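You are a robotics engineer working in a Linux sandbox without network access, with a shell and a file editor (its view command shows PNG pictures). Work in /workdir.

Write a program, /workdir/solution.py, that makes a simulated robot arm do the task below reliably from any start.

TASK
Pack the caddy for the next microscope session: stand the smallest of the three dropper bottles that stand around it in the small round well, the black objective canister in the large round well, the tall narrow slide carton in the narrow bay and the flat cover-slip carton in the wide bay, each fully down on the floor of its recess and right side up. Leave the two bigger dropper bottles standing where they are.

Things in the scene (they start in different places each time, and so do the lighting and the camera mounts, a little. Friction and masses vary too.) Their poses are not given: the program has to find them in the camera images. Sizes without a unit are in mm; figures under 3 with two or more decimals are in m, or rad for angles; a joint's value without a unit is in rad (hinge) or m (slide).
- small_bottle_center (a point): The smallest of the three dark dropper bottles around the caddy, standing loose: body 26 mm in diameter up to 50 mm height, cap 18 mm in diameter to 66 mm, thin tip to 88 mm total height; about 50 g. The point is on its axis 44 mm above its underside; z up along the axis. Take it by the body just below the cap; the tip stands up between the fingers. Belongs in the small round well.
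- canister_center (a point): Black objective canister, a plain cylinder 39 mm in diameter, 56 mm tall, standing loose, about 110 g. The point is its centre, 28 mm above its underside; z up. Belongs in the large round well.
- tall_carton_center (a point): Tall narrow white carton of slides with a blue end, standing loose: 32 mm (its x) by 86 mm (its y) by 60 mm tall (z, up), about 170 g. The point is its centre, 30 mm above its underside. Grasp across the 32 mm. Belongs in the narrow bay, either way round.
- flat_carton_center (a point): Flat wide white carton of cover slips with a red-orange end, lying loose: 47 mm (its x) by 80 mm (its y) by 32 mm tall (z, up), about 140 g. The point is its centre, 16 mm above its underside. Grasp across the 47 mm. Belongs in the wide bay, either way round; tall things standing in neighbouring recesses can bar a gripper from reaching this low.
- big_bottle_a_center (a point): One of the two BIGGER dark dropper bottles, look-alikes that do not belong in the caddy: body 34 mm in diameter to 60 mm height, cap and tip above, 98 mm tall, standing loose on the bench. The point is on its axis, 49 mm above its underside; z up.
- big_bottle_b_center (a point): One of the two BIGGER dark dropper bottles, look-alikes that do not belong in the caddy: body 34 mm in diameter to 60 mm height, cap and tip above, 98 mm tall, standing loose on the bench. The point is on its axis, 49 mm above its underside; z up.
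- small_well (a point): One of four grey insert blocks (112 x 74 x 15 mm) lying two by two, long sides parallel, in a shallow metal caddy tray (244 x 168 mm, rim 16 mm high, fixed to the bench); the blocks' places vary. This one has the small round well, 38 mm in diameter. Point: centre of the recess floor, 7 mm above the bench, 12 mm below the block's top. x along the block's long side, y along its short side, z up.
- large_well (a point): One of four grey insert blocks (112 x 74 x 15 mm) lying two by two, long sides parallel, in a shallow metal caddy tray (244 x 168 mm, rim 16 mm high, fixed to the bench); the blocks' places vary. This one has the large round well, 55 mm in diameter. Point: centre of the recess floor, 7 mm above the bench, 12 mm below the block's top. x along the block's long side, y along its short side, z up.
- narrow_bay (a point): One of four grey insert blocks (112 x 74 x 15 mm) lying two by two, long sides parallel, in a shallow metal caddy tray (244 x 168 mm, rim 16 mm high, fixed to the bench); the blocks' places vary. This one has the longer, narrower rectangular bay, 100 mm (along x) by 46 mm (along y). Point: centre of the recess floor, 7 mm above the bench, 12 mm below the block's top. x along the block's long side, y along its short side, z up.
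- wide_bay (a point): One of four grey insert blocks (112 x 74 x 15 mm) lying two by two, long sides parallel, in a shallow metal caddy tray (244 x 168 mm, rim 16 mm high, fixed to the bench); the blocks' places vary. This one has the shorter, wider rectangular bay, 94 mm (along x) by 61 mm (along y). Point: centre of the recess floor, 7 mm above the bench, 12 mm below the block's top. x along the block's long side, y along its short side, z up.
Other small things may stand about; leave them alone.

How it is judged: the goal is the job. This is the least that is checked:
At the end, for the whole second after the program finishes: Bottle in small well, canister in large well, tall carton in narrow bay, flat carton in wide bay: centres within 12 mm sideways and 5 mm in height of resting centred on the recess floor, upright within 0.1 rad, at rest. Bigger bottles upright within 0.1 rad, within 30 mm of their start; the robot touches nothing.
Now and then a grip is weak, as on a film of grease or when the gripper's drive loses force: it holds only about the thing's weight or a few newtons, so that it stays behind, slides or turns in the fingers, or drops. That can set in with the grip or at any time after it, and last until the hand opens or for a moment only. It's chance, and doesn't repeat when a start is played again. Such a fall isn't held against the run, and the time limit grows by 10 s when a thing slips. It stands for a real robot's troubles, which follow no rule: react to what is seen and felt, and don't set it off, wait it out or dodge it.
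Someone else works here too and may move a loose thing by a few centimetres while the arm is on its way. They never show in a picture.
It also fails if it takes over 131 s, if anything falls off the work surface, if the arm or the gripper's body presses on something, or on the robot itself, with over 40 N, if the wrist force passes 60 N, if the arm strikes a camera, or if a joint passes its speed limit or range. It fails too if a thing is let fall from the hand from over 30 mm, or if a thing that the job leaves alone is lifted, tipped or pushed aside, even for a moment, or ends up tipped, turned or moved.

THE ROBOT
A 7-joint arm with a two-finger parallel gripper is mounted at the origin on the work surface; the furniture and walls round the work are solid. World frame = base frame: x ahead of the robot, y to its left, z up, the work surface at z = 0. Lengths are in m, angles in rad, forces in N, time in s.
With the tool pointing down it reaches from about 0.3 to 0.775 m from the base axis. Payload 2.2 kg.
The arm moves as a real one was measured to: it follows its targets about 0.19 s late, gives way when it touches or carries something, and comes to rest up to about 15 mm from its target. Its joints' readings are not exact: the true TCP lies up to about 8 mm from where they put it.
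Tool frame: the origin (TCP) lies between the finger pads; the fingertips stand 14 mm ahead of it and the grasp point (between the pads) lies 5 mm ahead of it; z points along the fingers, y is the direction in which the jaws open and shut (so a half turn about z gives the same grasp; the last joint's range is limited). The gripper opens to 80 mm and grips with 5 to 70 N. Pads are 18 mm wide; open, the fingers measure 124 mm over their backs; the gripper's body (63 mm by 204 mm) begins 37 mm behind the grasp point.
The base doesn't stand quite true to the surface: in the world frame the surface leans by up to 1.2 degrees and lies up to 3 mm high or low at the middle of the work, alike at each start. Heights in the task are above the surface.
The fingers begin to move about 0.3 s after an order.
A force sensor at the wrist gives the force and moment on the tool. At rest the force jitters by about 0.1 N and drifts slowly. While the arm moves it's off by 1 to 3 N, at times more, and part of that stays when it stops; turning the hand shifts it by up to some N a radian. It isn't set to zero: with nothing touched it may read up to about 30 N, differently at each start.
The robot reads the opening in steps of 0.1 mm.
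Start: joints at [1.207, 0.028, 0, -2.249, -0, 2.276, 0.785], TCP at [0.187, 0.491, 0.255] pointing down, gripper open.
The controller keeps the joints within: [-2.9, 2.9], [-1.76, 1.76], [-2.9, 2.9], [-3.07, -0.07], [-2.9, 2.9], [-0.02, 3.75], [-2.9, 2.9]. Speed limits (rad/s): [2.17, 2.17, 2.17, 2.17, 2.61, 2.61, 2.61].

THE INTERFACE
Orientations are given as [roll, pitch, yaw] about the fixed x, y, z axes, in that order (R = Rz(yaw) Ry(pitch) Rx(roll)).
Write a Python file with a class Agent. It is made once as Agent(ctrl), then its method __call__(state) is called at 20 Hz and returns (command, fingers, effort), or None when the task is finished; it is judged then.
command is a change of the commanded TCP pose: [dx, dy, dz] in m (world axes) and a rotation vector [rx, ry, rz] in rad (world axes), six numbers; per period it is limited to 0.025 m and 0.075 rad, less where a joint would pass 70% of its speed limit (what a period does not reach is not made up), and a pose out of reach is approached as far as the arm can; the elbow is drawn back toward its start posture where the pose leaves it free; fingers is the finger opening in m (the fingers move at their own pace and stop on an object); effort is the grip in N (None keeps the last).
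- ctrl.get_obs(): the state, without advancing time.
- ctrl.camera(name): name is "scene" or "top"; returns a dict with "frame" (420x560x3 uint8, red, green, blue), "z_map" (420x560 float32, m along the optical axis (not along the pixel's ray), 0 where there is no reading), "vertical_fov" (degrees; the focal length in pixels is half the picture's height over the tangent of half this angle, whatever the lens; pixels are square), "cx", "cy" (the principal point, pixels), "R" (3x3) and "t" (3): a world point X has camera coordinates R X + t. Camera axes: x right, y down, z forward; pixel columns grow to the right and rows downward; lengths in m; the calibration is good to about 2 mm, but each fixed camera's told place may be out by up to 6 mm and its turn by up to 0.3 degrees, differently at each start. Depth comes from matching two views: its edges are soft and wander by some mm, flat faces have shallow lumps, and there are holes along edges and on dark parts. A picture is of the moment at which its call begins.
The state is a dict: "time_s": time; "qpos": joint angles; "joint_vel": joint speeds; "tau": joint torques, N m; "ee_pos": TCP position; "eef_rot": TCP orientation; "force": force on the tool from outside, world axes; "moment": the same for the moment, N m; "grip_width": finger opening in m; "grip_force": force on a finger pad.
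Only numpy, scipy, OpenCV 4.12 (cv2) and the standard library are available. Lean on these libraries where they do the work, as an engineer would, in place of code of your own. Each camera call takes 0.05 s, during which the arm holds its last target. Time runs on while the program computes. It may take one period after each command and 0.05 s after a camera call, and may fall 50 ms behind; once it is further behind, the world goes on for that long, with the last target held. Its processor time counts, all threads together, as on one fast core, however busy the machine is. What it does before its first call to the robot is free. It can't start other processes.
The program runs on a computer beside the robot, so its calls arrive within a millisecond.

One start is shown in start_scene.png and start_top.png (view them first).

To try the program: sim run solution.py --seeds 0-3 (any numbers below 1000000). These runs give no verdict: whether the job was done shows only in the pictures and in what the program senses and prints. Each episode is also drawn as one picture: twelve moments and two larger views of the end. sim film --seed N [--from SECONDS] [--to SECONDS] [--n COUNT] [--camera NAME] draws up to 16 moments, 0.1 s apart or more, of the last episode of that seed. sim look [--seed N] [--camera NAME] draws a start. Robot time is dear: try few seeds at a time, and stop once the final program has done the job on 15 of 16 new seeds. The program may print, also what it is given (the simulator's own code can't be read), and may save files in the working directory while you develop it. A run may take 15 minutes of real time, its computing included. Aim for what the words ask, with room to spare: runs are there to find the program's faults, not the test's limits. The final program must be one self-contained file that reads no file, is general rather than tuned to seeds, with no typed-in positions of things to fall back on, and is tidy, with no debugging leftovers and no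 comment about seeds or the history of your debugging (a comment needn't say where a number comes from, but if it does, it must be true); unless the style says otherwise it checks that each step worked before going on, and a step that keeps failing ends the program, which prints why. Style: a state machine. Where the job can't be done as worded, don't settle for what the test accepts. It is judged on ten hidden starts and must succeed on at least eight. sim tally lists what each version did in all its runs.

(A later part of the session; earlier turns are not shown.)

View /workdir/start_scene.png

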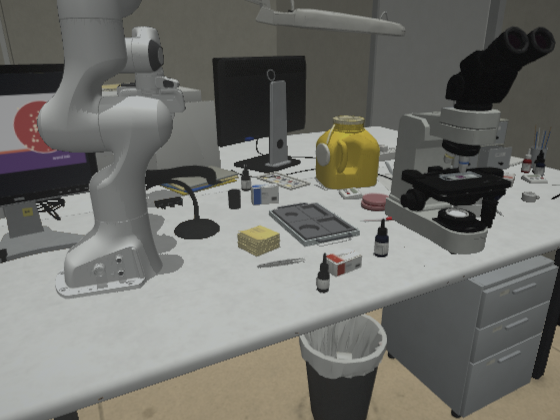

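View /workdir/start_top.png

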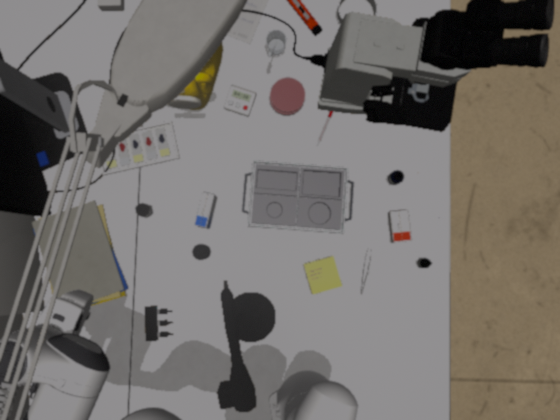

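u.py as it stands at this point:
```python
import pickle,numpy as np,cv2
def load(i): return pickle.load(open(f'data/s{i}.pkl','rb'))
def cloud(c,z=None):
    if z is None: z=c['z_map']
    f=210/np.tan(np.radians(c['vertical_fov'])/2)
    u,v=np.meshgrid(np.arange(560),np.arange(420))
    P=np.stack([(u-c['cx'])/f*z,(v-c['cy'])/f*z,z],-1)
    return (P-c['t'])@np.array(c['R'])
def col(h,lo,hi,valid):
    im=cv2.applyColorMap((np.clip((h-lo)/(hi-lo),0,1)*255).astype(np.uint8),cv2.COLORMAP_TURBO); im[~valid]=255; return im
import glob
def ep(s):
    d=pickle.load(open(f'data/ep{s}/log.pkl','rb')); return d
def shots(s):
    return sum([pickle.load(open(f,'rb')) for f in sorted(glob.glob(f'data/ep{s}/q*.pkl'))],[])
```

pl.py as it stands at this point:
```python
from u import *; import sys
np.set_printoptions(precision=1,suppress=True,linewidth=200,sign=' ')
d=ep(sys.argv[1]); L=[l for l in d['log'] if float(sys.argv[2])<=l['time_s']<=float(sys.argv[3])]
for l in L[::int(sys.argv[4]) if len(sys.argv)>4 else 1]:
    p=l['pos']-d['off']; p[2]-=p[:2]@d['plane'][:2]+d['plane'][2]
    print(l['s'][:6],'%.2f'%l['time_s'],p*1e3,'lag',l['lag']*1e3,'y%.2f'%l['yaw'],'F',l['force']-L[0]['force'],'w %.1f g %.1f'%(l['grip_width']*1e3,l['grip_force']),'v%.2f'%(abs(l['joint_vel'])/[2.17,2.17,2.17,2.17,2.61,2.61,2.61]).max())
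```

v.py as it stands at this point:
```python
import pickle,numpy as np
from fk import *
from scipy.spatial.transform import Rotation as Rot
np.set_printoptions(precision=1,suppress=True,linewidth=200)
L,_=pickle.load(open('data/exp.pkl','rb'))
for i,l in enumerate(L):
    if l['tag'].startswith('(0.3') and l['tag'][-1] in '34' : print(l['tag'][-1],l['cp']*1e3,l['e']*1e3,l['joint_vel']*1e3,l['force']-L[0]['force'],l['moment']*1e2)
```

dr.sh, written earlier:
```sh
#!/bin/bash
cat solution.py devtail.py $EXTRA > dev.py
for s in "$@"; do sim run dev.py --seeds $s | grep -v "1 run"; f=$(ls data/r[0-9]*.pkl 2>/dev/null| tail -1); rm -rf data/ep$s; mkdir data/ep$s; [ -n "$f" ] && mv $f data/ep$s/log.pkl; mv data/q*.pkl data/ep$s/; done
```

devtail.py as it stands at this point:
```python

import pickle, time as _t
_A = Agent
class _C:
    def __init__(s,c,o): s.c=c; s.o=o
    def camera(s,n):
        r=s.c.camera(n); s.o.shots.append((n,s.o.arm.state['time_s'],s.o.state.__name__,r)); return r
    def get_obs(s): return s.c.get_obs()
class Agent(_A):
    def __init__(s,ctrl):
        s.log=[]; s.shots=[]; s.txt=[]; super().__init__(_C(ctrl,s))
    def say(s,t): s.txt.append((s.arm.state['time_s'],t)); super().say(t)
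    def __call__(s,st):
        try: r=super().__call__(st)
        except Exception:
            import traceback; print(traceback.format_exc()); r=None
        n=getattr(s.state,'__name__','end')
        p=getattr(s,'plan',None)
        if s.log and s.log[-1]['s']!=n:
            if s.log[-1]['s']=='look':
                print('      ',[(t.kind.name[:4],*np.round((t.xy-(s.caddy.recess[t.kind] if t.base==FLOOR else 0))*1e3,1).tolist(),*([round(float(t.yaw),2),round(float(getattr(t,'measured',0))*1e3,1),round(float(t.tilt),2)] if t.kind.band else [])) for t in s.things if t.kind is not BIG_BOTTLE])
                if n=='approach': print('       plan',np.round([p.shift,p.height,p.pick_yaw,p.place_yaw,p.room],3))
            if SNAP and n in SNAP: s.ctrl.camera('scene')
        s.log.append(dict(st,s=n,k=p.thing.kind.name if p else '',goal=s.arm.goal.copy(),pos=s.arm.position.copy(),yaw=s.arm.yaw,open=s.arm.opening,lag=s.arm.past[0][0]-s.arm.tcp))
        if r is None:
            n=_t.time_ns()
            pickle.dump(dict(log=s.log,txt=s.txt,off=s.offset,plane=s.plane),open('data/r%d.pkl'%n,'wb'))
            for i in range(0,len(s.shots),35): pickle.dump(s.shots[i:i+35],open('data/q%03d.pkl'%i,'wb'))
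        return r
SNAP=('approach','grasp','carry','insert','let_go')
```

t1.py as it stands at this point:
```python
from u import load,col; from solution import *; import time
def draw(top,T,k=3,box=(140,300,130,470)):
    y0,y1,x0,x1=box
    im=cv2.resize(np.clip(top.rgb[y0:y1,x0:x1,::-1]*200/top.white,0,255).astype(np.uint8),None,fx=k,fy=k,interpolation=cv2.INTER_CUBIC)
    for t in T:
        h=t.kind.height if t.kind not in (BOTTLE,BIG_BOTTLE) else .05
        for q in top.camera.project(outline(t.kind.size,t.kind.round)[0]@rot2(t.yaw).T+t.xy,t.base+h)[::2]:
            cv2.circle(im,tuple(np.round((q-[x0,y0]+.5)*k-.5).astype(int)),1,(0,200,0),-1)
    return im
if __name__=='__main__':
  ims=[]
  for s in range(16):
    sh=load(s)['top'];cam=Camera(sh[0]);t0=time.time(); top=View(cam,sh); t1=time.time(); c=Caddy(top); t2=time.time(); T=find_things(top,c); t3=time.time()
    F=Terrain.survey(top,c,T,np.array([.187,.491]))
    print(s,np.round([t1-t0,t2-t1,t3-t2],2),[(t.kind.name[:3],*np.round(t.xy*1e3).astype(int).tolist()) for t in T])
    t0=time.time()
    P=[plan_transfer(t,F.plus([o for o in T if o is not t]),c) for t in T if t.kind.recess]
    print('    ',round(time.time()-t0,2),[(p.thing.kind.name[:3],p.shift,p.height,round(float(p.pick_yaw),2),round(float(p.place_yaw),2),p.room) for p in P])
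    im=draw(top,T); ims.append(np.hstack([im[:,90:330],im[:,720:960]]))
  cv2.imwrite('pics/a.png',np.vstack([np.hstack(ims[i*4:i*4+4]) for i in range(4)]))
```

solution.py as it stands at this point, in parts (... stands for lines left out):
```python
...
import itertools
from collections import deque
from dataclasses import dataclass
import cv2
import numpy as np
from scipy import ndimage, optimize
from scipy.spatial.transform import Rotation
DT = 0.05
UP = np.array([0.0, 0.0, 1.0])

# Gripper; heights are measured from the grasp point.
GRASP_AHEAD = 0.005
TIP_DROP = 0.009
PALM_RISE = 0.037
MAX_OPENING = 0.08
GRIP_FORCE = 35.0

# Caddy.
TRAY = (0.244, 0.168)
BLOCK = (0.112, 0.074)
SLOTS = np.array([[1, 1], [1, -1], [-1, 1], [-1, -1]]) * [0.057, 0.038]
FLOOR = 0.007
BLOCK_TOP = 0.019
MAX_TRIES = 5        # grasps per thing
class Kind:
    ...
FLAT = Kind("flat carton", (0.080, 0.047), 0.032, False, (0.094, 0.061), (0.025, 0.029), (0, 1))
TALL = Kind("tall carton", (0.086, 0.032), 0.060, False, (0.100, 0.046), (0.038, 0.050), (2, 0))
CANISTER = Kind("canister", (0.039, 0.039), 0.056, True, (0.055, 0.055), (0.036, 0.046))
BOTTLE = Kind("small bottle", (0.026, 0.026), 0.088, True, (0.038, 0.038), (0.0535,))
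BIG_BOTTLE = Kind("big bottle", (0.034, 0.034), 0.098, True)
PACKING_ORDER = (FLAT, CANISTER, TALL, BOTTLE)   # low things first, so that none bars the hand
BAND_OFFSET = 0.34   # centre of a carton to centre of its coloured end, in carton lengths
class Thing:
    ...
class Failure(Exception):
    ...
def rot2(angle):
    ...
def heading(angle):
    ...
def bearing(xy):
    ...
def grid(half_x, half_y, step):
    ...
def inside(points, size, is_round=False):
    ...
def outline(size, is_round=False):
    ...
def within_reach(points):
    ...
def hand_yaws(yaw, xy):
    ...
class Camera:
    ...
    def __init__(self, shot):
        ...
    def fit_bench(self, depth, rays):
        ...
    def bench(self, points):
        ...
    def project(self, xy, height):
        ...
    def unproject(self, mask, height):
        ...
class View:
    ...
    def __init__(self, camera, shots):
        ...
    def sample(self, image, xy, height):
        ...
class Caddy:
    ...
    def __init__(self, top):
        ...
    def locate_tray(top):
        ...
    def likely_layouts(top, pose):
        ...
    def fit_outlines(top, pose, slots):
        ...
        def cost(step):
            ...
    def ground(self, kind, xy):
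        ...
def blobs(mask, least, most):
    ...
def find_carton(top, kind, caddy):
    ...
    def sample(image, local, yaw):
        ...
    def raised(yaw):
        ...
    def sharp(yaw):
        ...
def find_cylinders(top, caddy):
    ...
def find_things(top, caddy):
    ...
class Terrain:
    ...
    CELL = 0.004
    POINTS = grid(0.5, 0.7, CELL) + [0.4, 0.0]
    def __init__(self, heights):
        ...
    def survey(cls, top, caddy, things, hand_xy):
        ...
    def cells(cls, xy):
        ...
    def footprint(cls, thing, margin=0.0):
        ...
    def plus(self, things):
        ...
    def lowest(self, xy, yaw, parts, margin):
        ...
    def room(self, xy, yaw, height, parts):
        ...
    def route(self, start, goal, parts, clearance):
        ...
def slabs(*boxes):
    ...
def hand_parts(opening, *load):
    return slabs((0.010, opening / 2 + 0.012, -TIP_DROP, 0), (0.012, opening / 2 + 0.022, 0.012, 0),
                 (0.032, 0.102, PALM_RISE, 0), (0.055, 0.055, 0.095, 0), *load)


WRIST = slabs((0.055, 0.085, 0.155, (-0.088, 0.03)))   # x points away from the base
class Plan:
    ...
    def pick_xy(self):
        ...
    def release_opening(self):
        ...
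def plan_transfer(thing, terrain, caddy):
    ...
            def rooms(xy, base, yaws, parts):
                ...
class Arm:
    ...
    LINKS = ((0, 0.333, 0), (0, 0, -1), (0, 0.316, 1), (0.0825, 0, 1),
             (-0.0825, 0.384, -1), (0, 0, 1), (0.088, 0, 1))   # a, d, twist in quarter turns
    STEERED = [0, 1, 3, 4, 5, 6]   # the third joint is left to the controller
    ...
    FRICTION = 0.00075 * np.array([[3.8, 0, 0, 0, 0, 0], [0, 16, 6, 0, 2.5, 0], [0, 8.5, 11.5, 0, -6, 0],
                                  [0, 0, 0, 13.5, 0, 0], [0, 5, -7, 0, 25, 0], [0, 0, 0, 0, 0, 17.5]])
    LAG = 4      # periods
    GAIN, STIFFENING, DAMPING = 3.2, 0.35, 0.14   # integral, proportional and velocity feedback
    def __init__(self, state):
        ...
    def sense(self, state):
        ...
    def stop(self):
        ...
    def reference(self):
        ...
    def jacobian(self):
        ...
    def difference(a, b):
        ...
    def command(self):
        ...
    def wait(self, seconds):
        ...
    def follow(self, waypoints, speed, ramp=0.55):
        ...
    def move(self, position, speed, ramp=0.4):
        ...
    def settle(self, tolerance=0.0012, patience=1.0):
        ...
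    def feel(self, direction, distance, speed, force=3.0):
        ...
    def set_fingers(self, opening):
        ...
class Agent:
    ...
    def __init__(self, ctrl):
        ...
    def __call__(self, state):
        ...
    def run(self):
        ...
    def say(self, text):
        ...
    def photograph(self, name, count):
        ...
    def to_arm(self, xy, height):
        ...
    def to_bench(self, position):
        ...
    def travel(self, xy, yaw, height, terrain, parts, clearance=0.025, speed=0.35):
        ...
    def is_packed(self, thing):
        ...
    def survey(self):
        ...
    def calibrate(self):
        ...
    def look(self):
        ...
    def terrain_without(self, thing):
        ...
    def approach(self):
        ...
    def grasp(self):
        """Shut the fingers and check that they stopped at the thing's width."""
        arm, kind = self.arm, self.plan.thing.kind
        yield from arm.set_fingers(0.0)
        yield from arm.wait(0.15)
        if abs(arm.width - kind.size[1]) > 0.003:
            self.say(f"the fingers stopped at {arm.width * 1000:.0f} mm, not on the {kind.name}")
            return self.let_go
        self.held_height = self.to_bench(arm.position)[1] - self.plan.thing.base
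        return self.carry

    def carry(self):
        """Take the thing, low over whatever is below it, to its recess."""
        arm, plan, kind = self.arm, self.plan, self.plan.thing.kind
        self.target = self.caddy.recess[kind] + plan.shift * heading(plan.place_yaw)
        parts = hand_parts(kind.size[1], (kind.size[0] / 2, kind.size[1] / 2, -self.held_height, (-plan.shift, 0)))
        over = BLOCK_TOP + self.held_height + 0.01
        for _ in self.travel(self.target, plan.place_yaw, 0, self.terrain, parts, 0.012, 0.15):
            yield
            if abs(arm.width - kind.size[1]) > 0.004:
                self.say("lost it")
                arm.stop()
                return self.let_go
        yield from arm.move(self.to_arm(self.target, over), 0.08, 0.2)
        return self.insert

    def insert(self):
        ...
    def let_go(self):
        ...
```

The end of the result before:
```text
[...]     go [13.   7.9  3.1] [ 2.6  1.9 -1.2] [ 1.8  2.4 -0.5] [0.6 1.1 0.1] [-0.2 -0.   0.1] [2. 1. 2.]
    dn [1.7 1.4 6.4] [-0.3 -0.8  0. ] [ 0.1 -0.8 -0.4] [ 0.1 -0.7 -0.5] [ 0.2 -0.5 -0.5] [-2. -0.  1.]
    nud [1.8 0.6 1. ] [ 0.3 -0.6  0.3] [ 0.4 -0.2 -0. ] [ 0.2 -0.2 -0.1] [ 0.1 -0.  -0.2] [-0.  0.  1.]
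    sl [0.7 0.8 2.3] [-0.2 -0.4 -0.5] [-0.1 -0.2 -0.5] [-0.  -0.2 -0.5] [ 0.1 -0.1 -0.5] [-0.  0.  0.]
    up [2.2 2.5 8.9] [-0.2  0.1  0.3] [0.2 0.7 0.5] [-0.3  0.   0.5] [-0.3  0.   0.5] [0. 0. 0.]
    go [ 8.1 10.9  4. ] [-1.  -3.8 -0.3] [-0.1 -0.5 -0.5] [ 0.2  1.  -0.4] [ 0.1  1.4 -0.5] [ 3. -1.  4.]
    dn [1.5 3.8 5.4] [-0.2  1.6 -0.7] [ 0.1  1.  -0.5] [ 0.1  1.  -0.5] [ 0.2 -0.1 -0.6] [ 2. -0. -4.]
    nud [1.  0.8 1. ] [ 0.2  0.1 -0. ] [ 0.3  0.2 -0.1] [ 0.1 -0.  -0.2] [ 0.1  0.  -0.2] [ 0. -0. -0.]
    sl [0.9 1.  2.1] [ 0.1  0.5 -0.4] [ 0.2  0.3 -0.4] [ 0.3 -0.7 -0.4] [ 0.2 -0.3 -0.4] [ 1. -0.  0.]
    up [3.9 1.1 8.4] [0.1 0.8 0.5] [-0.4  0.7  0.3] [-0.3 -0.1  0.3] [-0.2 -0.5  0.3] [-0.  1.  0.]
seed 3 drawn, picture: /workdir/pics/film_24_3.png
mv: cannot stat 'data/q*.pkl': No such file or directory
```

```bash
cd /workdir; python3 - <<'E'
s=open('/workdir/solution.py').read()
s=s.replace("(0.0535,)","(0.047,)").replace("GRIP_FORCE = 35.0","GRIP_FORCE = 25.0").replace("opening / 2 + 0.012, -TIP_DROP","opening / 2 + 0.015, -TIP_DROP")
s=s.replace("abs(arm.width - kind.size[1]) > 0.003:","abs(arm.width - kind.size[1]) > 0.004:")
s=s.replace("        self.held_height =","        self.held_width = arm.width\n        self.say(f'width {arm.width*1000:.1f}')\n        self.held_height =").replace("if abs(arm.width - kind.size[1]) > 0.004:\n                self.say(\"lost","if abs(arm.width - self.held_width) > 0.004:\n                self.say(\"lost")
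open('/workdir/solution.py','w').write(s)
s=open('/workdir/devtail.py').read()
s=s.replace("        s.log.append(","        if EVERY and n in ('approach','carry') and len(s.log)%EVERY==0: s.ctrl.camera('scene')\n        s.log.append(")+"EVERY=8\n"
open('/workdir/devtail.py','w').write(s)
E
cat > an.py <<'E'
from u import *; import sys,itertools
for s in sys.argv[1:]:
    d=ep(s)
    for (n,k),g in itertools.groupby(d['log'],lambda l:(l['s'],l['k'])):
        g=list(g)
        if n in('carry','insert'):
            print(s,n,k,'%.1f-%.1f'%(g[0]['time_s'],g[-1]['time_s']),'g %.1f..%.1f'%(min(l['grip_force'] for l in g),max(l['grip_force'] for l in g)),'w %.1f..%.1f'%(min(l['grip_width'] for l in g)*1e3,max(l['grip_width'] for l in g)*1e3))
E
./dr.sh 2 3 4 5; python3 an.py 2 3 4 5
```

```text
seed 2: ran (79.03 s, 0.78 s of it while the program computed)
  peaks (forces smoothed over 0.04 s; joint_speed as a share of its limit): {'wrist_N': 11.19, 'joint_speed': 0.51}; upsets: ['small_bottle was moved 19 mm at 3.6 s']
  printed:
      10.9 s  span 42.7
      14.3 s  span 36.5
      14.3 s  camera to arm: [-1.  -4.7 -1.9] mm
      16.4 s  fetching the flat carton
           [('flat', 452.7, -219.1, 0.02, 0.8, 0.1), ('tall', 458.3, 274.3, 0.16, -3.0, 0.45), ('smal', 574.4, -209.6), ('cani', 342.6, -279.6)]
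           plan [0.    0.025 0.017 1.448 0.016]
      21.7 s  width 46.0
      26.8 s  insert [-0.3 -0.5 -0.9] True
      30.4 s  fetching the canister
           [('flat', -0.5, -0.8, 1.47, 7.6, 0.14), ('tall', 458.4, 274.6, 0.16, -4.8, 0.67), ('smal', 574.3, -209.6), ('cani', 342.6, -279.6)]
           plan [0.    0.036 0.    0.    0.016]
      36.6 s  width 38.6
      43.4 s  insert [ 0.4 -0.  -1.9] True
      47.1 s  fetching the tall carton
           [('flat', -0.4, -0.8, 1.47, 7.6, 0.14), ('tall', 458.5, 274.6, 0.16, -4.7, 0.41), ('smal', 574.3, -209.6), ('cani', 0.7, -0.1)]
           plan [0.    0.05  0.157 1.448 0.016]
      53.1 s  width 29.7
      58.1 s  insert [-0.   0.4  1. ] True
      61.7 s  fetching the small bottle
           [('flat', -0.4, -0.8, 1.47, 7.4, 0.08), ('tall', 0.2, 0.7, 1.43, 1.6, 0.42), ('smal', 574.3, -209.6), ('cani', 0.7, -0.1)]
           plan [ 0.     0.047 -0.262 -0.262  0.012]
      68.6 s  width 22.5
      73.8 s  insert [ 0.9 -0.5 -1.5] True
      77.4 s  all four are seen in their recesses
           [('flat', -0.1, -1.0, 1.47, 6.5, 0.05), ('tall', 0.1, 0.7, 1.43, 2.3, 0.3), ('cani', 0.7, 0.1), ('smal', 1.5, -3.3)]
seed 2 drawn, picture: /workdir/pics/film_25_2.png
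seed 3: ran (79.78 s, 0.62 s of it while the program computed)
  peaks (forces smoothed over 0.04 s; joint_speed as a share of its limit): {'wrist_N': 15.48, 'joint_speed': 0.66}; upsets: ['small_bottle was moved 25 mm at 2.7 s']
  printed:
      10.0 s  span 42.7
      13.3 s  span 36.6
      13.3 s  camera to arm: [2.8 2.  2.2] mm
      15.3 s  fetching the flat carton
           [('flat', 457.9, 252.6, 0.12, 1.2, 0.15), ('tall', 439.1, -219.8, 0.24, -3.5, 0.29), ('smal', 531.7, -193.0), ('cani', 364.4, 264.4)]
           plan [0.    0.025 0.122 1.597 0.016]
      20.9 s  width 46.0
      26.8 s  insert [-0.2 -0.  -0.5] True
      30.4 s  fetching the canister
           [('flat', 0.9, 2.4, 1.55, 5.9, 0.09), ('tall', 439.1, -219.8, 0.24, -3.0, 0.12), ('smal', 531.7, -193.2), ('cani', 364.4, 264.4)]
           plan [0.    0.036 0.    0.    0.016]
      36.7 s  width 38.4
      42.7 s  insert [-0.1 -0.2  0.1] True
      46.4 s  fetching the tall carton
           [('flat', 0.9, 2.4, 1.55, 6.7, 0.1), ('tall', 439.1, -219.8, 0.24, -2.7, 0.07), ('cani', 3.6, 0.6), ('smal', 531.7, -193.0)]
           plan [0.    0.038 0.244 1.597 0.016]
      51.9 s  width 29.9
      58.3 s  insert [-0.7 -1.3 -0. ] True
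      62.0 s  fetching the small bottle
           [('flat', 1.0, 2.3, 1.55, 5.7, 0.08), ('tall', -0.8, -4.8, 1.55, 2.5, 0.12), ('cani', 3.6, 0.7), ('smal', 531.7, -193.0)]
           plan [0.    0.047 0.    0.    0.016]
      68.5 s  width 22.6
      74.1 s  insert [ 0.5 -0.1 -0.1] True
      78.0 s  all four are seen in their recesses
           [('flat', 0.4, 2.5, 1.57, 7.1, 0.14), ('tall', -0.8, -4.9, 1.55, 2.9, 0.15), ('cani', 3.5, 0.6), ('smal', 0.3, -5.8)]
seed 3 drawn, picture: /workdir/pics/film_26_3.png
seed 4: ran (125.07 s, 0.97 s of it while the program computed)
  peaks (forces smoothed over 0.04 s; joint_speed as a share of its limit): {'wrist_N': 18.38, 'joint_speed': 0.62}
  printed:
      11.2 s  span 43.2
      14.7 s  span 36.4
      14.7 s  camera to arm: [ 9.4 -4.7  0.6] mm
      16.8 s  fetching the flat carton
           [('flat', 434.2, -207.8, 0.09, -1.3, 0.05), ('tall', 455.9, 272.5, 0.07, -3.9, 0.57), ('cani', 354.7, 271.7), ('smal', 334.0, -268.2)]
           plan [0.    0.025 0.087 1.439 0.016]
      22.1 s  width 46.0
      28.4 s  insert [-0.3 -0.6 -0.3] True
      31.9 s  fetching the canister
           [('flat', -0.2, -2.9, 1.45, 6.2, 0.1), ('tall', 455.9, 271.9, 0.05, -2.7, 0.48), ('cani', 354.8, 271.8), ('smal', 334.0, -268.2)]
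           plan [0.    0.036 0.    0.    0.016]
      38.2 s  width 38.4
      45.5 s  insert [-0.3  0.1  1.7] True
      49.1 s  fetching the tall carton
           [('flat', 0.1, -3.0, 1.43, 6.6, 0.07), ('tall', 456.0, 271.0, 0.02, -3.6, 0.58), ('cani', 1.0, 1.4), ('smal', 334.0, -268.2)]
           plan [0.    0.038 0.017 1.439 0.012]
      59.5 s  width 29.7
      71.1 s  insert [-1.8  0.7  1.8] True
      75.1 s  fetching the small bottle
           [('flat', -0.4, -2.9, 1.45, 5.5, 0.11), ('tall', -1.7, 1.8, 1.45, 3.9, 0.16), ('cani', 1.1, 1.5), ('smal', 334.0, -268.2)]
           plan [0.    0.047 0.    0.    0.016]
      81.3 s  the fingers stopped at 22 mm, not on the small bottle
      84.8 s  fetching the small bottle
           [('flat', -0.4, -2.9, 1.45, 6.4, 0.07), ('tall', -1.6, 1.9, 1.45, 3.5, 0.02), ('cani', 1.1, 1.4), ('smal', 333.4, -262.5)]
           plan [0.    0.047 0.    0.    0.016]
      91.1 s  the fingers stopped at 22 mm, not on the small bottle
      94.6 s  fetching the small bottle
           [('flat', -0.4, -2.9, 1.45, 6.1, 0.08), ('tall', -1.2, 1.7, 1.45, 3.4, 0.08), ('cani', 1.1, 1.6), ('smal', 332.4, -256.7)]
           plan [0.    0.047 0.    0.    0.016]
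     101.1 s  the fingers stopped at 22 mm, not on the small bottle
     104.6 s  fetching the small bottle
           [('flat', 0.1, -3.0, 1.43, 6.3, 0.09), ('tall', -1.4, 1.7, 1.45, 2.9, 0.12), ('cani', 1.1, 1.4), ('smal', 332.3, -251.5)]
           plan [0.    0.047 0.    0.    0.016]
     110.4 s  the fingers stopped at 21 mm, not on the small bottle
     113.9 s  fetching the small bottle
           [('flat', 0.1, -3.0, 1.43, 6.1, 0.1), ('tall', -1.3, 1.8, 1.45, 2.9, 0.06), ('cani', 1.0, 1.4), ('smal', 330.9, -246.5)]
           plan [0.    0.047 0.    0.    0.016]
     119.8 s  the fingers stopped at 22 mm, not on the small bottle
     123.3 s  giving up: the small bottle could not be packed
seed 4 drawn, picture: /workdir/pics/film_27_4.png
seed 5: ran (79.45 s, 0.45 s of it while the program computed)
  peaks (forces smoothed over 0.04 s; joint_speed as a share of its limit): {'wrist_N': 10.48, 'joint_speed': 0.68}
  printed:
      10.1 s  span 43.2
      13.7 s  span 36.6
      13.7 s  camera to arm: [ 5.  -3.7  1.8] mm
      16.0 s  fetching the flat carton
           [('flat', 464.4, 255.2, -0.07, -0.3, 0.08), ('tall', 436.6, -222.0, -0.09, -2.5, 0.03), ('cani', 353.4, 279.6), ('smal', 332.3, -270.4)]
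           plan [ 0.     0.025 -0.07   1.5    0.012]
      21.6 s  width 46.1
      27.1 s  insert [-0.8 -0.1  0.6] True
      30.8 s  fetching the canister
           [('flat', -0.8, 0.8, 1.48, 7.4, 0.09), ('tall', 436.6, -222.0, -0.09, -3.0, 0.09), ('cani', 353.4, 279.6), ('smal', 332.3, -271.1)]
           plan [0.    0.036 0.    0.    0.016]
      36.8 s  width 38.4
      42.6 s  insert [0.6 0.4 0.8] True
      46.0 s  fetching the tall carton
           [('flat', -0.8, 0.8, 1.48, 7.2, 0.08), ('tall', 436.5, -221.8, -0.09, -1.8, 0.11), ('cani', 0.3, 0.5), ('smal', 332.3, -270.4)]
           plan [ 0.     0.05  -0.087 -1.641  0.016]
      51.6 s  width 29.9
      57.5 s  insert [-0.1 -0.2  0.2] True
      61.3 s  fetching the small bottle
           [('flat', -0.9, 0.8, 1.48, 6.7, 0.12), ('tall', 0.2, 2.1, -1.64, 2.7, 0.0), ('cani', 0.2, 0.6), ('smal', 332.3, -270.4)]
           plan [0.    0.047 0.    0.    0.016]
      67.7 s  width 22.2
      73.9 s  insert [ 0.5 -0.5 -0.9] True
      77.8 s  all four are seen in their recesses
           [('flat', -0.8, 0.8, 1.48, 6.9, 0.1), ('tall', 0.1, 2.1, -1.64, 2.5, 0.07), ('cani', 0.2, 0.6), ('smal', -3.8, -6.4)]
seed 5 drawn, picture: /workdir/pics/film_28_5.png
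2 carry flat carton 21.7-25.1 g 25.0..25.0 w 46.0..46.0
2 insert flat carton 25.2-26.8 g 25.0..25.0 w 46.0..46.0
2 carry canister 36.6-41.5 g 25.0..25.0 w 38.6..38.6
2 insert canister 41.6-43.3 g 25.0..25.0 w 38.6..38.6
2 carry tall carton 53.1-56.3 g 25.0..25.0 w 29.7..29.7
2 insert tall carton 56.3-58.1 g 25.0..25.0 w 29.7..29.7
2 carry small bottle 68.6-72.0 g 24.9..24.9 w 22.5..22.5
2 insert small bottle 72.0-73.7 g 24.9..25.0 w 22.5..22.5
3 carry flat carton 20.9-24.9 g 24.9..24.9 w 46.0..46.0
3 insert flat carton 24.9-26.7 g 24.9..24.9 w 46.0..46.0
3 carry canister 36.7-41.2 g 25.0..25.0 w 38.4..38.4
3 insert canister 41.3-42.7 g 25.0..25.0 w 38.4..38.4
3 carry tall carton 51.9-56.1 g 24.7..24.7 w 29.9..29.9
3 insert tall carton 56.1-58.2 g 24.6..24.7 w 29.9..29.9
3 carry small bottle 68.5-72.5 g 23.5..23.5 w 22.6..22.6
3 insert small bottle 72.5-74.1 g 23.5..23.7 w 22.6..22.8
4 carry flat carton 22.1-26.1 g 25.0..25.0 w 46.0..46.0
4 insert flat carton 26.2-28.3 g 25.0..25.0 w 46.0..46.0
4 carry canister 38.2-43.3 g 25.0..25.0 w 38.4..38.4
4 insert canister 43.3-45.4 g 25.0..25.0 w 38.4..38.4
4 carry tall carton 59.5-69.0 g 25.0..25.0 w 29.7..29.7
4 insert tall carton 69.0-71.0 g 25.0..25.0 w 29.7..29.7
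5 carry flat carton 21.6-24.9 g 24.8..24.8 w 46.1..46.1
5 insert flat carton 24.9-27.0 g 24.8..24.9 w 46.1..46.1
5 carry canister 36.8-41.0 g 25.0..25.0 w 38.4..38.4
5 insert canister 41.0-42.5 g 25.0..25.0 w 38.4..38.4
5 carry tall carton 51.6-55.6 g 24.7..24.7 w 29.9..29.9
5 insert tall carton 55.6-57.4 g 24.7..24.7 w 29.9..29.9
5 carry small bottle 67.7-72.6 g 24.8..24.8 w 22.2..22.2
5 insert small bottle 72.6-73.9 g 24.8..24.8 w 22.2..22.2
```

```bash
cd /workdir; python3 pl.py 4 49 71 8; python3 pl.py 4 79.8 82 1; cat > v.py <<'E'
from u import *; from solution import *
ims=[]
for s,t0 in ((3,67),(5,66)):
    d=ep(s); S=shots(s); cam=Camera([x for x in S if x[0]=='scene'][0][3]); T=np.array([l['time_s'] for l in d['log']]); row=[]
    X=[x for x in S if x[0]=='scene' and x[1]>t0]
    for n,t,st,sh in [X[i] for i in (1,3,4,6,9,-2,-1)]:
        p=d['log'][abs(T-t).argmin()]['pos']-d['off']; u,v=cam.project(p[:2],p[2]).astype(int)
        im=cv2.resize(sh['frame'][v-30:v+30,u-20:u+20,::-1],None,fx=7,fy=7,interpolation=cv2.INTER_CUBIC); cv2.putText(im,'%s %.1f'%(st,t),(0,20),0,.7,(0,0,255)); row.append(im)
    ims.append(np.hstack(row))
cv2.imwrite('pics/a.png',np.vstack(ims))
E
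python3 v.py
```

View /workdir/pics/a.png

View /workdir/pics/film_28_5.png

```text
look 49.01 [322.1 -32.8 127.4] lag [-4.  -1.9  2.6] y0.00 F [ 0.  0.  0.] w 53.1 g 0.0 v0.05
approa 49.66 [314.  -33.2 130.7] lag [ 4.1 -1.4  2.6] y0.00 F [-0.4  0.4 -1.1] w 53.1 g 0.0 v0.06
approa 50.11 [318.3 -34.7 178.3] lag [-0.2  0.1  5.2] y0.00 F [-0.3 -0.4  0.9] w 71.9 g 0.0 v0.21
approa 50.56 [315.7 -33.9 188. ] lag [ 0.6  4.6  1.2] y0.00 F [ 0.4 -0.1 -0. ] w 72.1 g 0.0 v0.04
approa 51.01 [ 295.1   44.1  229.2] lag [-3.2 14.9 15.1] y0.01 F [-0.3  0.2 -1.7] w 72.1 g 0.0 v0.29
approa 51.46 [ 292.3  157.4  309.3] lag [ 15.6  14.6   7.1] y0.01 F [-1.   2.5 -0.5] w 72.1 g 0.0 v0.41
approa 51.91 [ 369.   236.1  385.4] lag [ 29.4   8.8   2.2] y0.02 F [-0.1  2.   2.3] w 72.1 g 0.0 v0.53
approa 52.36 [ 449.5  263.4  420.3] lag [ 6.   7.4 -3.3] y0.02 F [ 0.7  0.6  1.2] w 72.1 g 0.0 v0.11
approa 52.81 [ 456.1  266.7  413.9] lag [-0.1  4.3 -4.8] y0.02 F [-0.9  0.5  0.2] w 72.1 g 0.0 v0.05
approa 53.26 [ 459.7  271.   370.5] lag [-3.7 -0.  -7.5] y0.02 F [-0.9  0.2  0.9] w 72.1 g 0.0 v0.11
approa 53.71 [ 460.   271.8  322.7] lag [-4.  -0.8 -7.7] y0.02 F [ 0.2  0.5 -0.6] w 72.1 g 0.0 v0.16
approa 54.16 [ 455.5  270.5  273.9] lag [ 0.4  0.5 -6.9] y0.02 F [-1.6  0.2 -0.9] w 72.1 g 0.0 v0.16
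approa 54.61 [ 456.1  271.   226.6] lag [-0.1 -0.  -7.6] y0.02 F [-0.8  0.7 -0.7] w 72.1 g 0.0 v0.09
approa 55.06 [ 457.9  272.1  179.8] lag [-1.9 -1.  -8.7] y0.02 F [ 0.6  1.4  0.2] w 72.1 g 0.0 v0.14
approa 55.51 [ 453.9  269.1  131.6] lag [ 2.   1.9 -8.5] y0.02 F [-2.5  0.6 -0.5] w 72.1 g 0.0 v0.17
approa 55.96 [ 454.6  268.5   88.1] lag [ 1.4  2.5 -2.8] y0.02 F [-0.7 -0.5  0.7] w 72.1 g 0.0 v0.08
approa 56.41 [ 455.1  272.4   83.1] lag [ 0.9 -1.4  0.9] y0.02 F [-0.3  0.5 -0.7] w 72.1 g 0.0 v0.01
approa 56.86 [ 455.5  270.3   70.9] lag [ 0.4  0.7 -4.9] y0.02 F [ 0.1  0.3  0.3] w 72.1 g 0.0 v0.08
approa 57.31 [ 454.6  270.2   47. ] lag [ 1.4  0.8 -3. ] y0.02 F [-0.8  0.   0.2] w 72.1 g 0.0 v0.07
approa 57.76 [ 456.   270.9   42.5] lag [-0.1  0.1 -0.7] y0.02 F [-0.1  0.6  0.2] w 72.1 g 0.0 v0.01
approa 58.21 [ 455.6  271.2   38.1] lag [ 0.4 -0.2 -0.1] y0.02 F [-0.3  0.5  0.1] w 72.1 g 0.0 v0.00
grasp 58.71 [ 455.7  271.3   38.1] lag [ 0.2 -0.3 -0.1] y0.02 F [-0.2  0.5  0.1] w 72.1 g 0.0 v0.00
grasp 59.11 [ 455.6  271.5   38.1] lag [ 0.4 -0.5 -0.1] y0.02 F [-0.2  0.6  0.3] w 46.4 g 0.0 v0.00
carry 59.51 [ 455.7  271.5   38.1] lag [ 0.3 -0.5 -0.1] y0.02 F [-0.7  0.8  1.1] w 29.7 g 25.0 v0.00
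carry 60.01 [ 456.9  271.    40. ] lag [-1.  -0.   7.9] y0.02 F [-0.3  0.1 -2.6] w 29.7 g 25.0 v0.04
carry 60.46 [ 458.6  272.5   92.1] lag [-2.7 -1.5 13.4] y0.02 F [-2.2  0.5 -1.6] w 29.7 g 25.0 v0.14
carry 60.91 [ 457.5  272.4  152.2] lag [-1.6 -1.4 13.3] y0.02 F [ 0.8 -0.8 -2.9] w 29.7 g 25.0 v0.17
carry 61.36 [ 459.1  273.6  213.7] lag [-3.1 -2.7 11.8] y0.02 F [-0.1  1.5 -3.3] w 29.7 g 25.0 v0.12
carry 61.81 [ 455.4  271.9  274.2] lag [ 0.6 -0.9 11.3] y0.02 F [ 0.6  0.4 -2.8] w 29.7 g 25.0 v0.09
carry 62.26 [ 455.3  271.6  334.9] lag [ 0.7 -0.6 10.6] y0.02 F [-1.3 -1.  -1.8] w 29.7 g 25.0 v0.29
carry 62.71 [ 457.7  272.8  395.6] lag [-1.6 -1.8  7.7] y0.02 F [ 1.3  2.1 -0.7] w 29.7 g 25.0 v0.13
carry 63.16 [ 454.4  271.   414.3] lag [ 1.5 -0.1 -0.2] y0.03 F [ 0.1  0.6 -1.4] w 29.7 g 25.0 v0.01
carry 63.61 [ 458.7  255.4  408. ] lag [-7.6 -8.8 -1.6] y0.22 F [-1.5  2.4 -0.9] w 29.7 g 25.0 v0.24
carry 64.06 [ 454.   201.8  380.5] lag [-9.2 -6.1 -3.4] y0.48 F [-2.7 -0.4 -0.9] w 29.7 g 25.0 v0.28
carry 64.51 [ 458.4  150.8  349.1] lag [-4.9 -4.9 -2.8] y0.78 F [-0.1 -0.5 -3. ] w 29.7 g 25.0 v0.33
carry 64.96 [ 483.5  110.6  318.9] lag [ 3.1 -2.3 -3.4] y1.07 F [-0.6 -2.5 -2.4] w 29.7 g 25.0 v0.31
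carry 65.41 [ 522.8   90.2  288.6] lag [10.2 -3.6 -4.1] y1.32 F [-2.6 -1.8 -1.4] w 29.7 g 25.0 v0.28
carry 65.86 [ 568.9   77.8  260.4] lag [ 4.1 -3.3 -0.8] y1.44 F [ 0.5 -4.7 -0.9] w 29.7 g 25.0 v0.12
carry 66.31 [ 577.5   76.9  255.3] lag [-1.1 -3.3  0.4] y1.44 F [ 0.3 -4.8 -1.5] w 29.7 g 25.0 v0.04
carry 66.76 [ 578.3   75.4  229.7] lag [-1.9 -1.7 -4.3] y1.44 F [ 0.2 -4.  -1.5] w 29.7 g 25.0 v0.05
carry 67.21 [ 578.2   74.4  198.5] lag [-1.8 -0.7 -5.1] y1.44 F [ 0.2 -5.8 -1.2] w 29.7 g 25.0 v0.07
carry 67.66 [ 576.9   73.7  166.4] lag [-0.5 -0.1 -5.1] y1.44 F [ 0.7 -5.4 -1.1] w 29.7 g 25.0 v0.08
carry 68.11 [ 576.    73.5  134.6] lag [ 0.4  0.1 -5.2] y1.44 F [-0.4 -4.5 -2.3] w 29.7 g 25.0 v0.07
carry 68.56 [ 577.4   73.7  103.5] lag [-1.  -0.1 -6.2] y1.44 F [ 0.6 -4.6 -0.5] w 29.7 g 25.0 v0.07
insert 69.01 [ 574.    73.5   72. ] lag [ 2.3  0.1 -3.8] y1.44 F [ 0.4 -4.8 -1.5] w 29.7 g 25.0 v0.11
insert 69.46 [ 577.8   72.7   66.4] lag [-1.4  0.9  0.7] y1.44 F [ 0.6 -5.5 -1.7] w 29.7 g 25.0 v0.02
insert 69.86 [ 578.3   73.1   69.6] lag [-2.   0.6 -2.5] y1.44 F [ 0.4 -5.1 -1.8] w 29.7 g 25.0 v0.01
insert 70.26 [ 575.4   73.7   66.9] lag [ 0.9 -0.1 -2.3] y1.44 F [ 0.  -5.5 -1.5] w 29.7 g 25.0 v0.02
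insert 70.66 [ 574.1   74.    55.8] lag [ 2.2 -0.4 -1.2] y1.44 F [ 0.4 -5.3 -1.4] w 29.7 g 25.0 v0.02
approa 79.81 [ 333.4 -269.    48.6] lag [ 0.6  0.8 -1.6] y0.00 F [ 0.  0.  0.] w 66.0 g 0.0 v0.02
approa 79.86 [ 333.4 -269.    48.1] lag [ 0.6  0.8 -1.1] y0.00 F [-0.  -0.5  0.2] w 66.0 g 0.0 v0.01
approa 79.91 [ 333.3 -268.9   47.6] lag [ 0.6  0.7 -0.6] y0.00 F [-0.3 -0.5 -0.1] w 66.0 g 0.0 v0.01
approa 80.01 [ 333.5 -268.6   47.2] lag [ 0.5  0.4 -0.2] y0.00 F [ 0.2  0.2  0.1] w 66.0 g 0.0 v0.02
approa 80.06 [ 333.7 -268.6   47.2] lag [ 0.3  0.4 -0.2] y0.00 F [ 0.1  0.1 -0.2] w 66.0 g 0.0 v0.01
approa 80.11 [ 333.8 -268.7   47.3] lag [ 0.2  0.6 -0.3] y0.00 F [ 0.2  0.1 -0. ] w 66.0 g 0.0 v0.00
approa 80.16 [ 333.7 -268.9   47.3] lag [ 0.3  0.7 -0.3] y0.00 F [-0.2  0.3  0.3] w 66.0 g 0.0 v0.01
grasp 80.21 [ 333.5 -269.2   47.3] lag [ 0.5  1.  -0.3] y0.00 F [-0.2  0.1 -0. ] w 66.0 g 0.0 v0.01
grasp 80.31 [ 333.2 -269.5   47.2] lag [ 0.8  1.3 -0.2] y0.00 F [-0.2 -0.2  0.1] w 66.0 g 0.0 v0.01
grasp 80.36 [ 333.2 -269.5   47.2] lag [ 0.8  1.4 -0.2] y0.00 F [-0.1  0.   0.1] w 66.0 g 0.0 v0.01
grasp 80.41 [ 333.2 -269.5   47.2] lag [ 0.7  1.3 -0.2] y0.00 F [-0.2  0.   0.1] w 66.0 g 0.0 v0.01
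grasp 80.46 [ 333.3 -269.5   47.2] lag [ 0.7  1.3 -0.2] y0.00 F [-0.2 -0.1  0.1] w 66.0 g 0.0 v0.00
grasp 80.51 [ 333.2 -269.5   47.2] lag [ 0.7  1.3 -0.2] y0.00 F [-0.3  0.  -0. ] w 66.0 g 0.0 v0.01
grasp 80.56 [ 333.3 -269.5   47.2] lag [ 0.7  1.3 -0.2] y0.00 F [-0.3 -0.2  0.1] w 66.0 g 0.0 v0.01
grasp 80.61 [ 333.3 -269.4   47.1] lag [ 0.7  1.3 -0.1] y0.00 F [-0.4 -0.2  0.1] w 63.8 g 0.0 v0.01
grasp 80.66 [ 333.5 -269.2   47.1] lag [ 0.5  1.1 -0.1] y0.00 F [-0.3 -0.3  0. ] w 59.9 g 0.0 v0.01
grasp 80.71 [ 333.7 -268.9   47.1] lag [ 0.3  0.7 -0.1] y0.00 F [-0.1 -0.4  0.1] w 55.1 g 0.0 v0.02
grasp 80.76 [ 334.  -268.6   47. ] lag [-0.   0.4 -0. ] y0.00 F [-0.5 -0.2  0. ] w 50.3 g 0.0 v0.02
grasp 80.81 [ 334.3 -268.2   47. ] lag [-0.3  0.1 -0. ] y0.00 F [-0.5 -0.5 -0.1] w 45.4 g 0.0 v0.01
grasp 80.86 [ 334.5 -268.    47. ] lag [-0.5 -0.2 -0. ] y0.00 F [-0.5 -0.3  0. ] w 40.3 g 0.0 v0.01
grasp 80.91 [ 334.7 -267.9   47. ] lag [-0.7 -0.3 -0. ] y0.00 F [-0.2 -0.3  0.2] w 35.4 g 0.2 v0.01
grasp 80.96 [ 334.7 -267.9   47. ] lag [-0.7 -0.3 -0. ] y0.00 F [-0.3  0.1  0.1] w 30.3 g 0.1 v0.01
grasp 81.01 [ 334.6 -268.1   47. ] lag [-0.7 -0.1 -0. ] y0.00 F [-0.1 -0.2 -0. ] w 25.4 g 0.1 v0.01
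grasp 81.06 [ 334.5 -268.2   47. ] lag [-0.5  0.   0. ] y0.00 F [-0.1 -0.  -0.2] w 21.9 g 24.4 v0.02
grasp 81.11 [ 334.4 -268.4   47. ] lag [-0.4  0.2  0. ] y0.00 F [-0.2 -0.1 -0.1] w 21.8 g 24.4 v0.01
grasp 81.16 [ 334.3 -268.4   47. ] lag [-0.4  0.2  0. ] y0.00 F [ 0.   0.   0.1] w 21.8 g 24.4 v0.01
grasp 81.21 [ 334.4 -268.4   46.9] lag [-0.4  0.2  0.1] y0.00 F [ 0.  -0.2  0.3] w 21.8 g 24.5 v0.01
let_go 81.26 [ 334.4 -268.4   46.9] lag [-0.4  0.2  0.1] y0.00 F [-0.1 -0.1  0.4] w 21.8 g 24.5 v0.01
let_go 81.36 [ 334.3 -268.4   46.9] lag [-0.3  0.2  0.1] y0.00 F [-0.1  0.2  1. ] w 21.8 g 24.5 v0.01
let_go 81.41 [ 334.3 -268.4   46.9] lag [-0.3  0.3  0.1] y0.00 F [ 0.   0.2  1.1] w 21.8 g 24.5 v0.01
let_go 81.46 [ 334.3 -268.4   46.9] lag [-0.4  0.3  0.1] y0.00 F [ 0.   0.2  1.1] w 21.8 g 24.5 v0.01
let_go 81.51 [ 334.4 -268.4   46.9] lag [-0.4  0.2  0.1] y0.00 F [ 0.   0.2  1.1] w 21.8 g 24.5 v0.01
let_go 81.56 [ 334.4 -268.4   46.9] lag [-0.4  0.3  0.1] y0.00 F [ 0.   0.3  1.3] w 21.8 g 24.6 v0.01
let_go 81.61 [ 334.3 -268.5   46.9] lag [-0.4  0.3  0.1] y0.00 F [ 0.   0.3  1.6] w 21.8 g 24.6 v0.01
let_go 81.66 [ 334.3 -268.5   46.9] lag [-0.4  0.3  0.1] y0.00 F [ 0.1  0.4  1.7] w 21.8 g 24.6 v0.01
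let_go 81.71 [ 334.4 -268.5   46.9] lag [-0.4  0.3  0.1] y0.00 F [ 0.1  0.4  1.9] w 21.8 g 24.6 v0.01
let_go 81.76 [ 334.3 -268.5   46.9] lag [-0.4  0.3  0.1] y0.00 F [ 0.1 -0.3  0.2] w 23.9 g 0.0 v0.01
let_go 81.81 [ 334.  -268.3   46.7] lag [-0.   0.1  0.3] y0.00 F [ 0.2  0.   0. ] w 28.0 g 0.0 v0.01
let_go 81.86 [ 333.5 -268.1   46.4] lag [ 0.5 -0.1  0.6] y0.00 F [-0.2 -0.1 -0.4] w 32.6 g 0.0 v0.01
let_go 81.91 [ 333.2 -268.    46.3] lag [ 0.8 -0.2  0.7] y0.00 F [-0.2  0.2 -0.4] w 37.0 g 0.0 v0.01
let_go 81.96 [ 333.1 -268.    46.2] lag [ 0.9 -0.1  0.8] y0.00 F [-0.  -0.1 -0.1] w 39.0 g 0.0 v0.01
```

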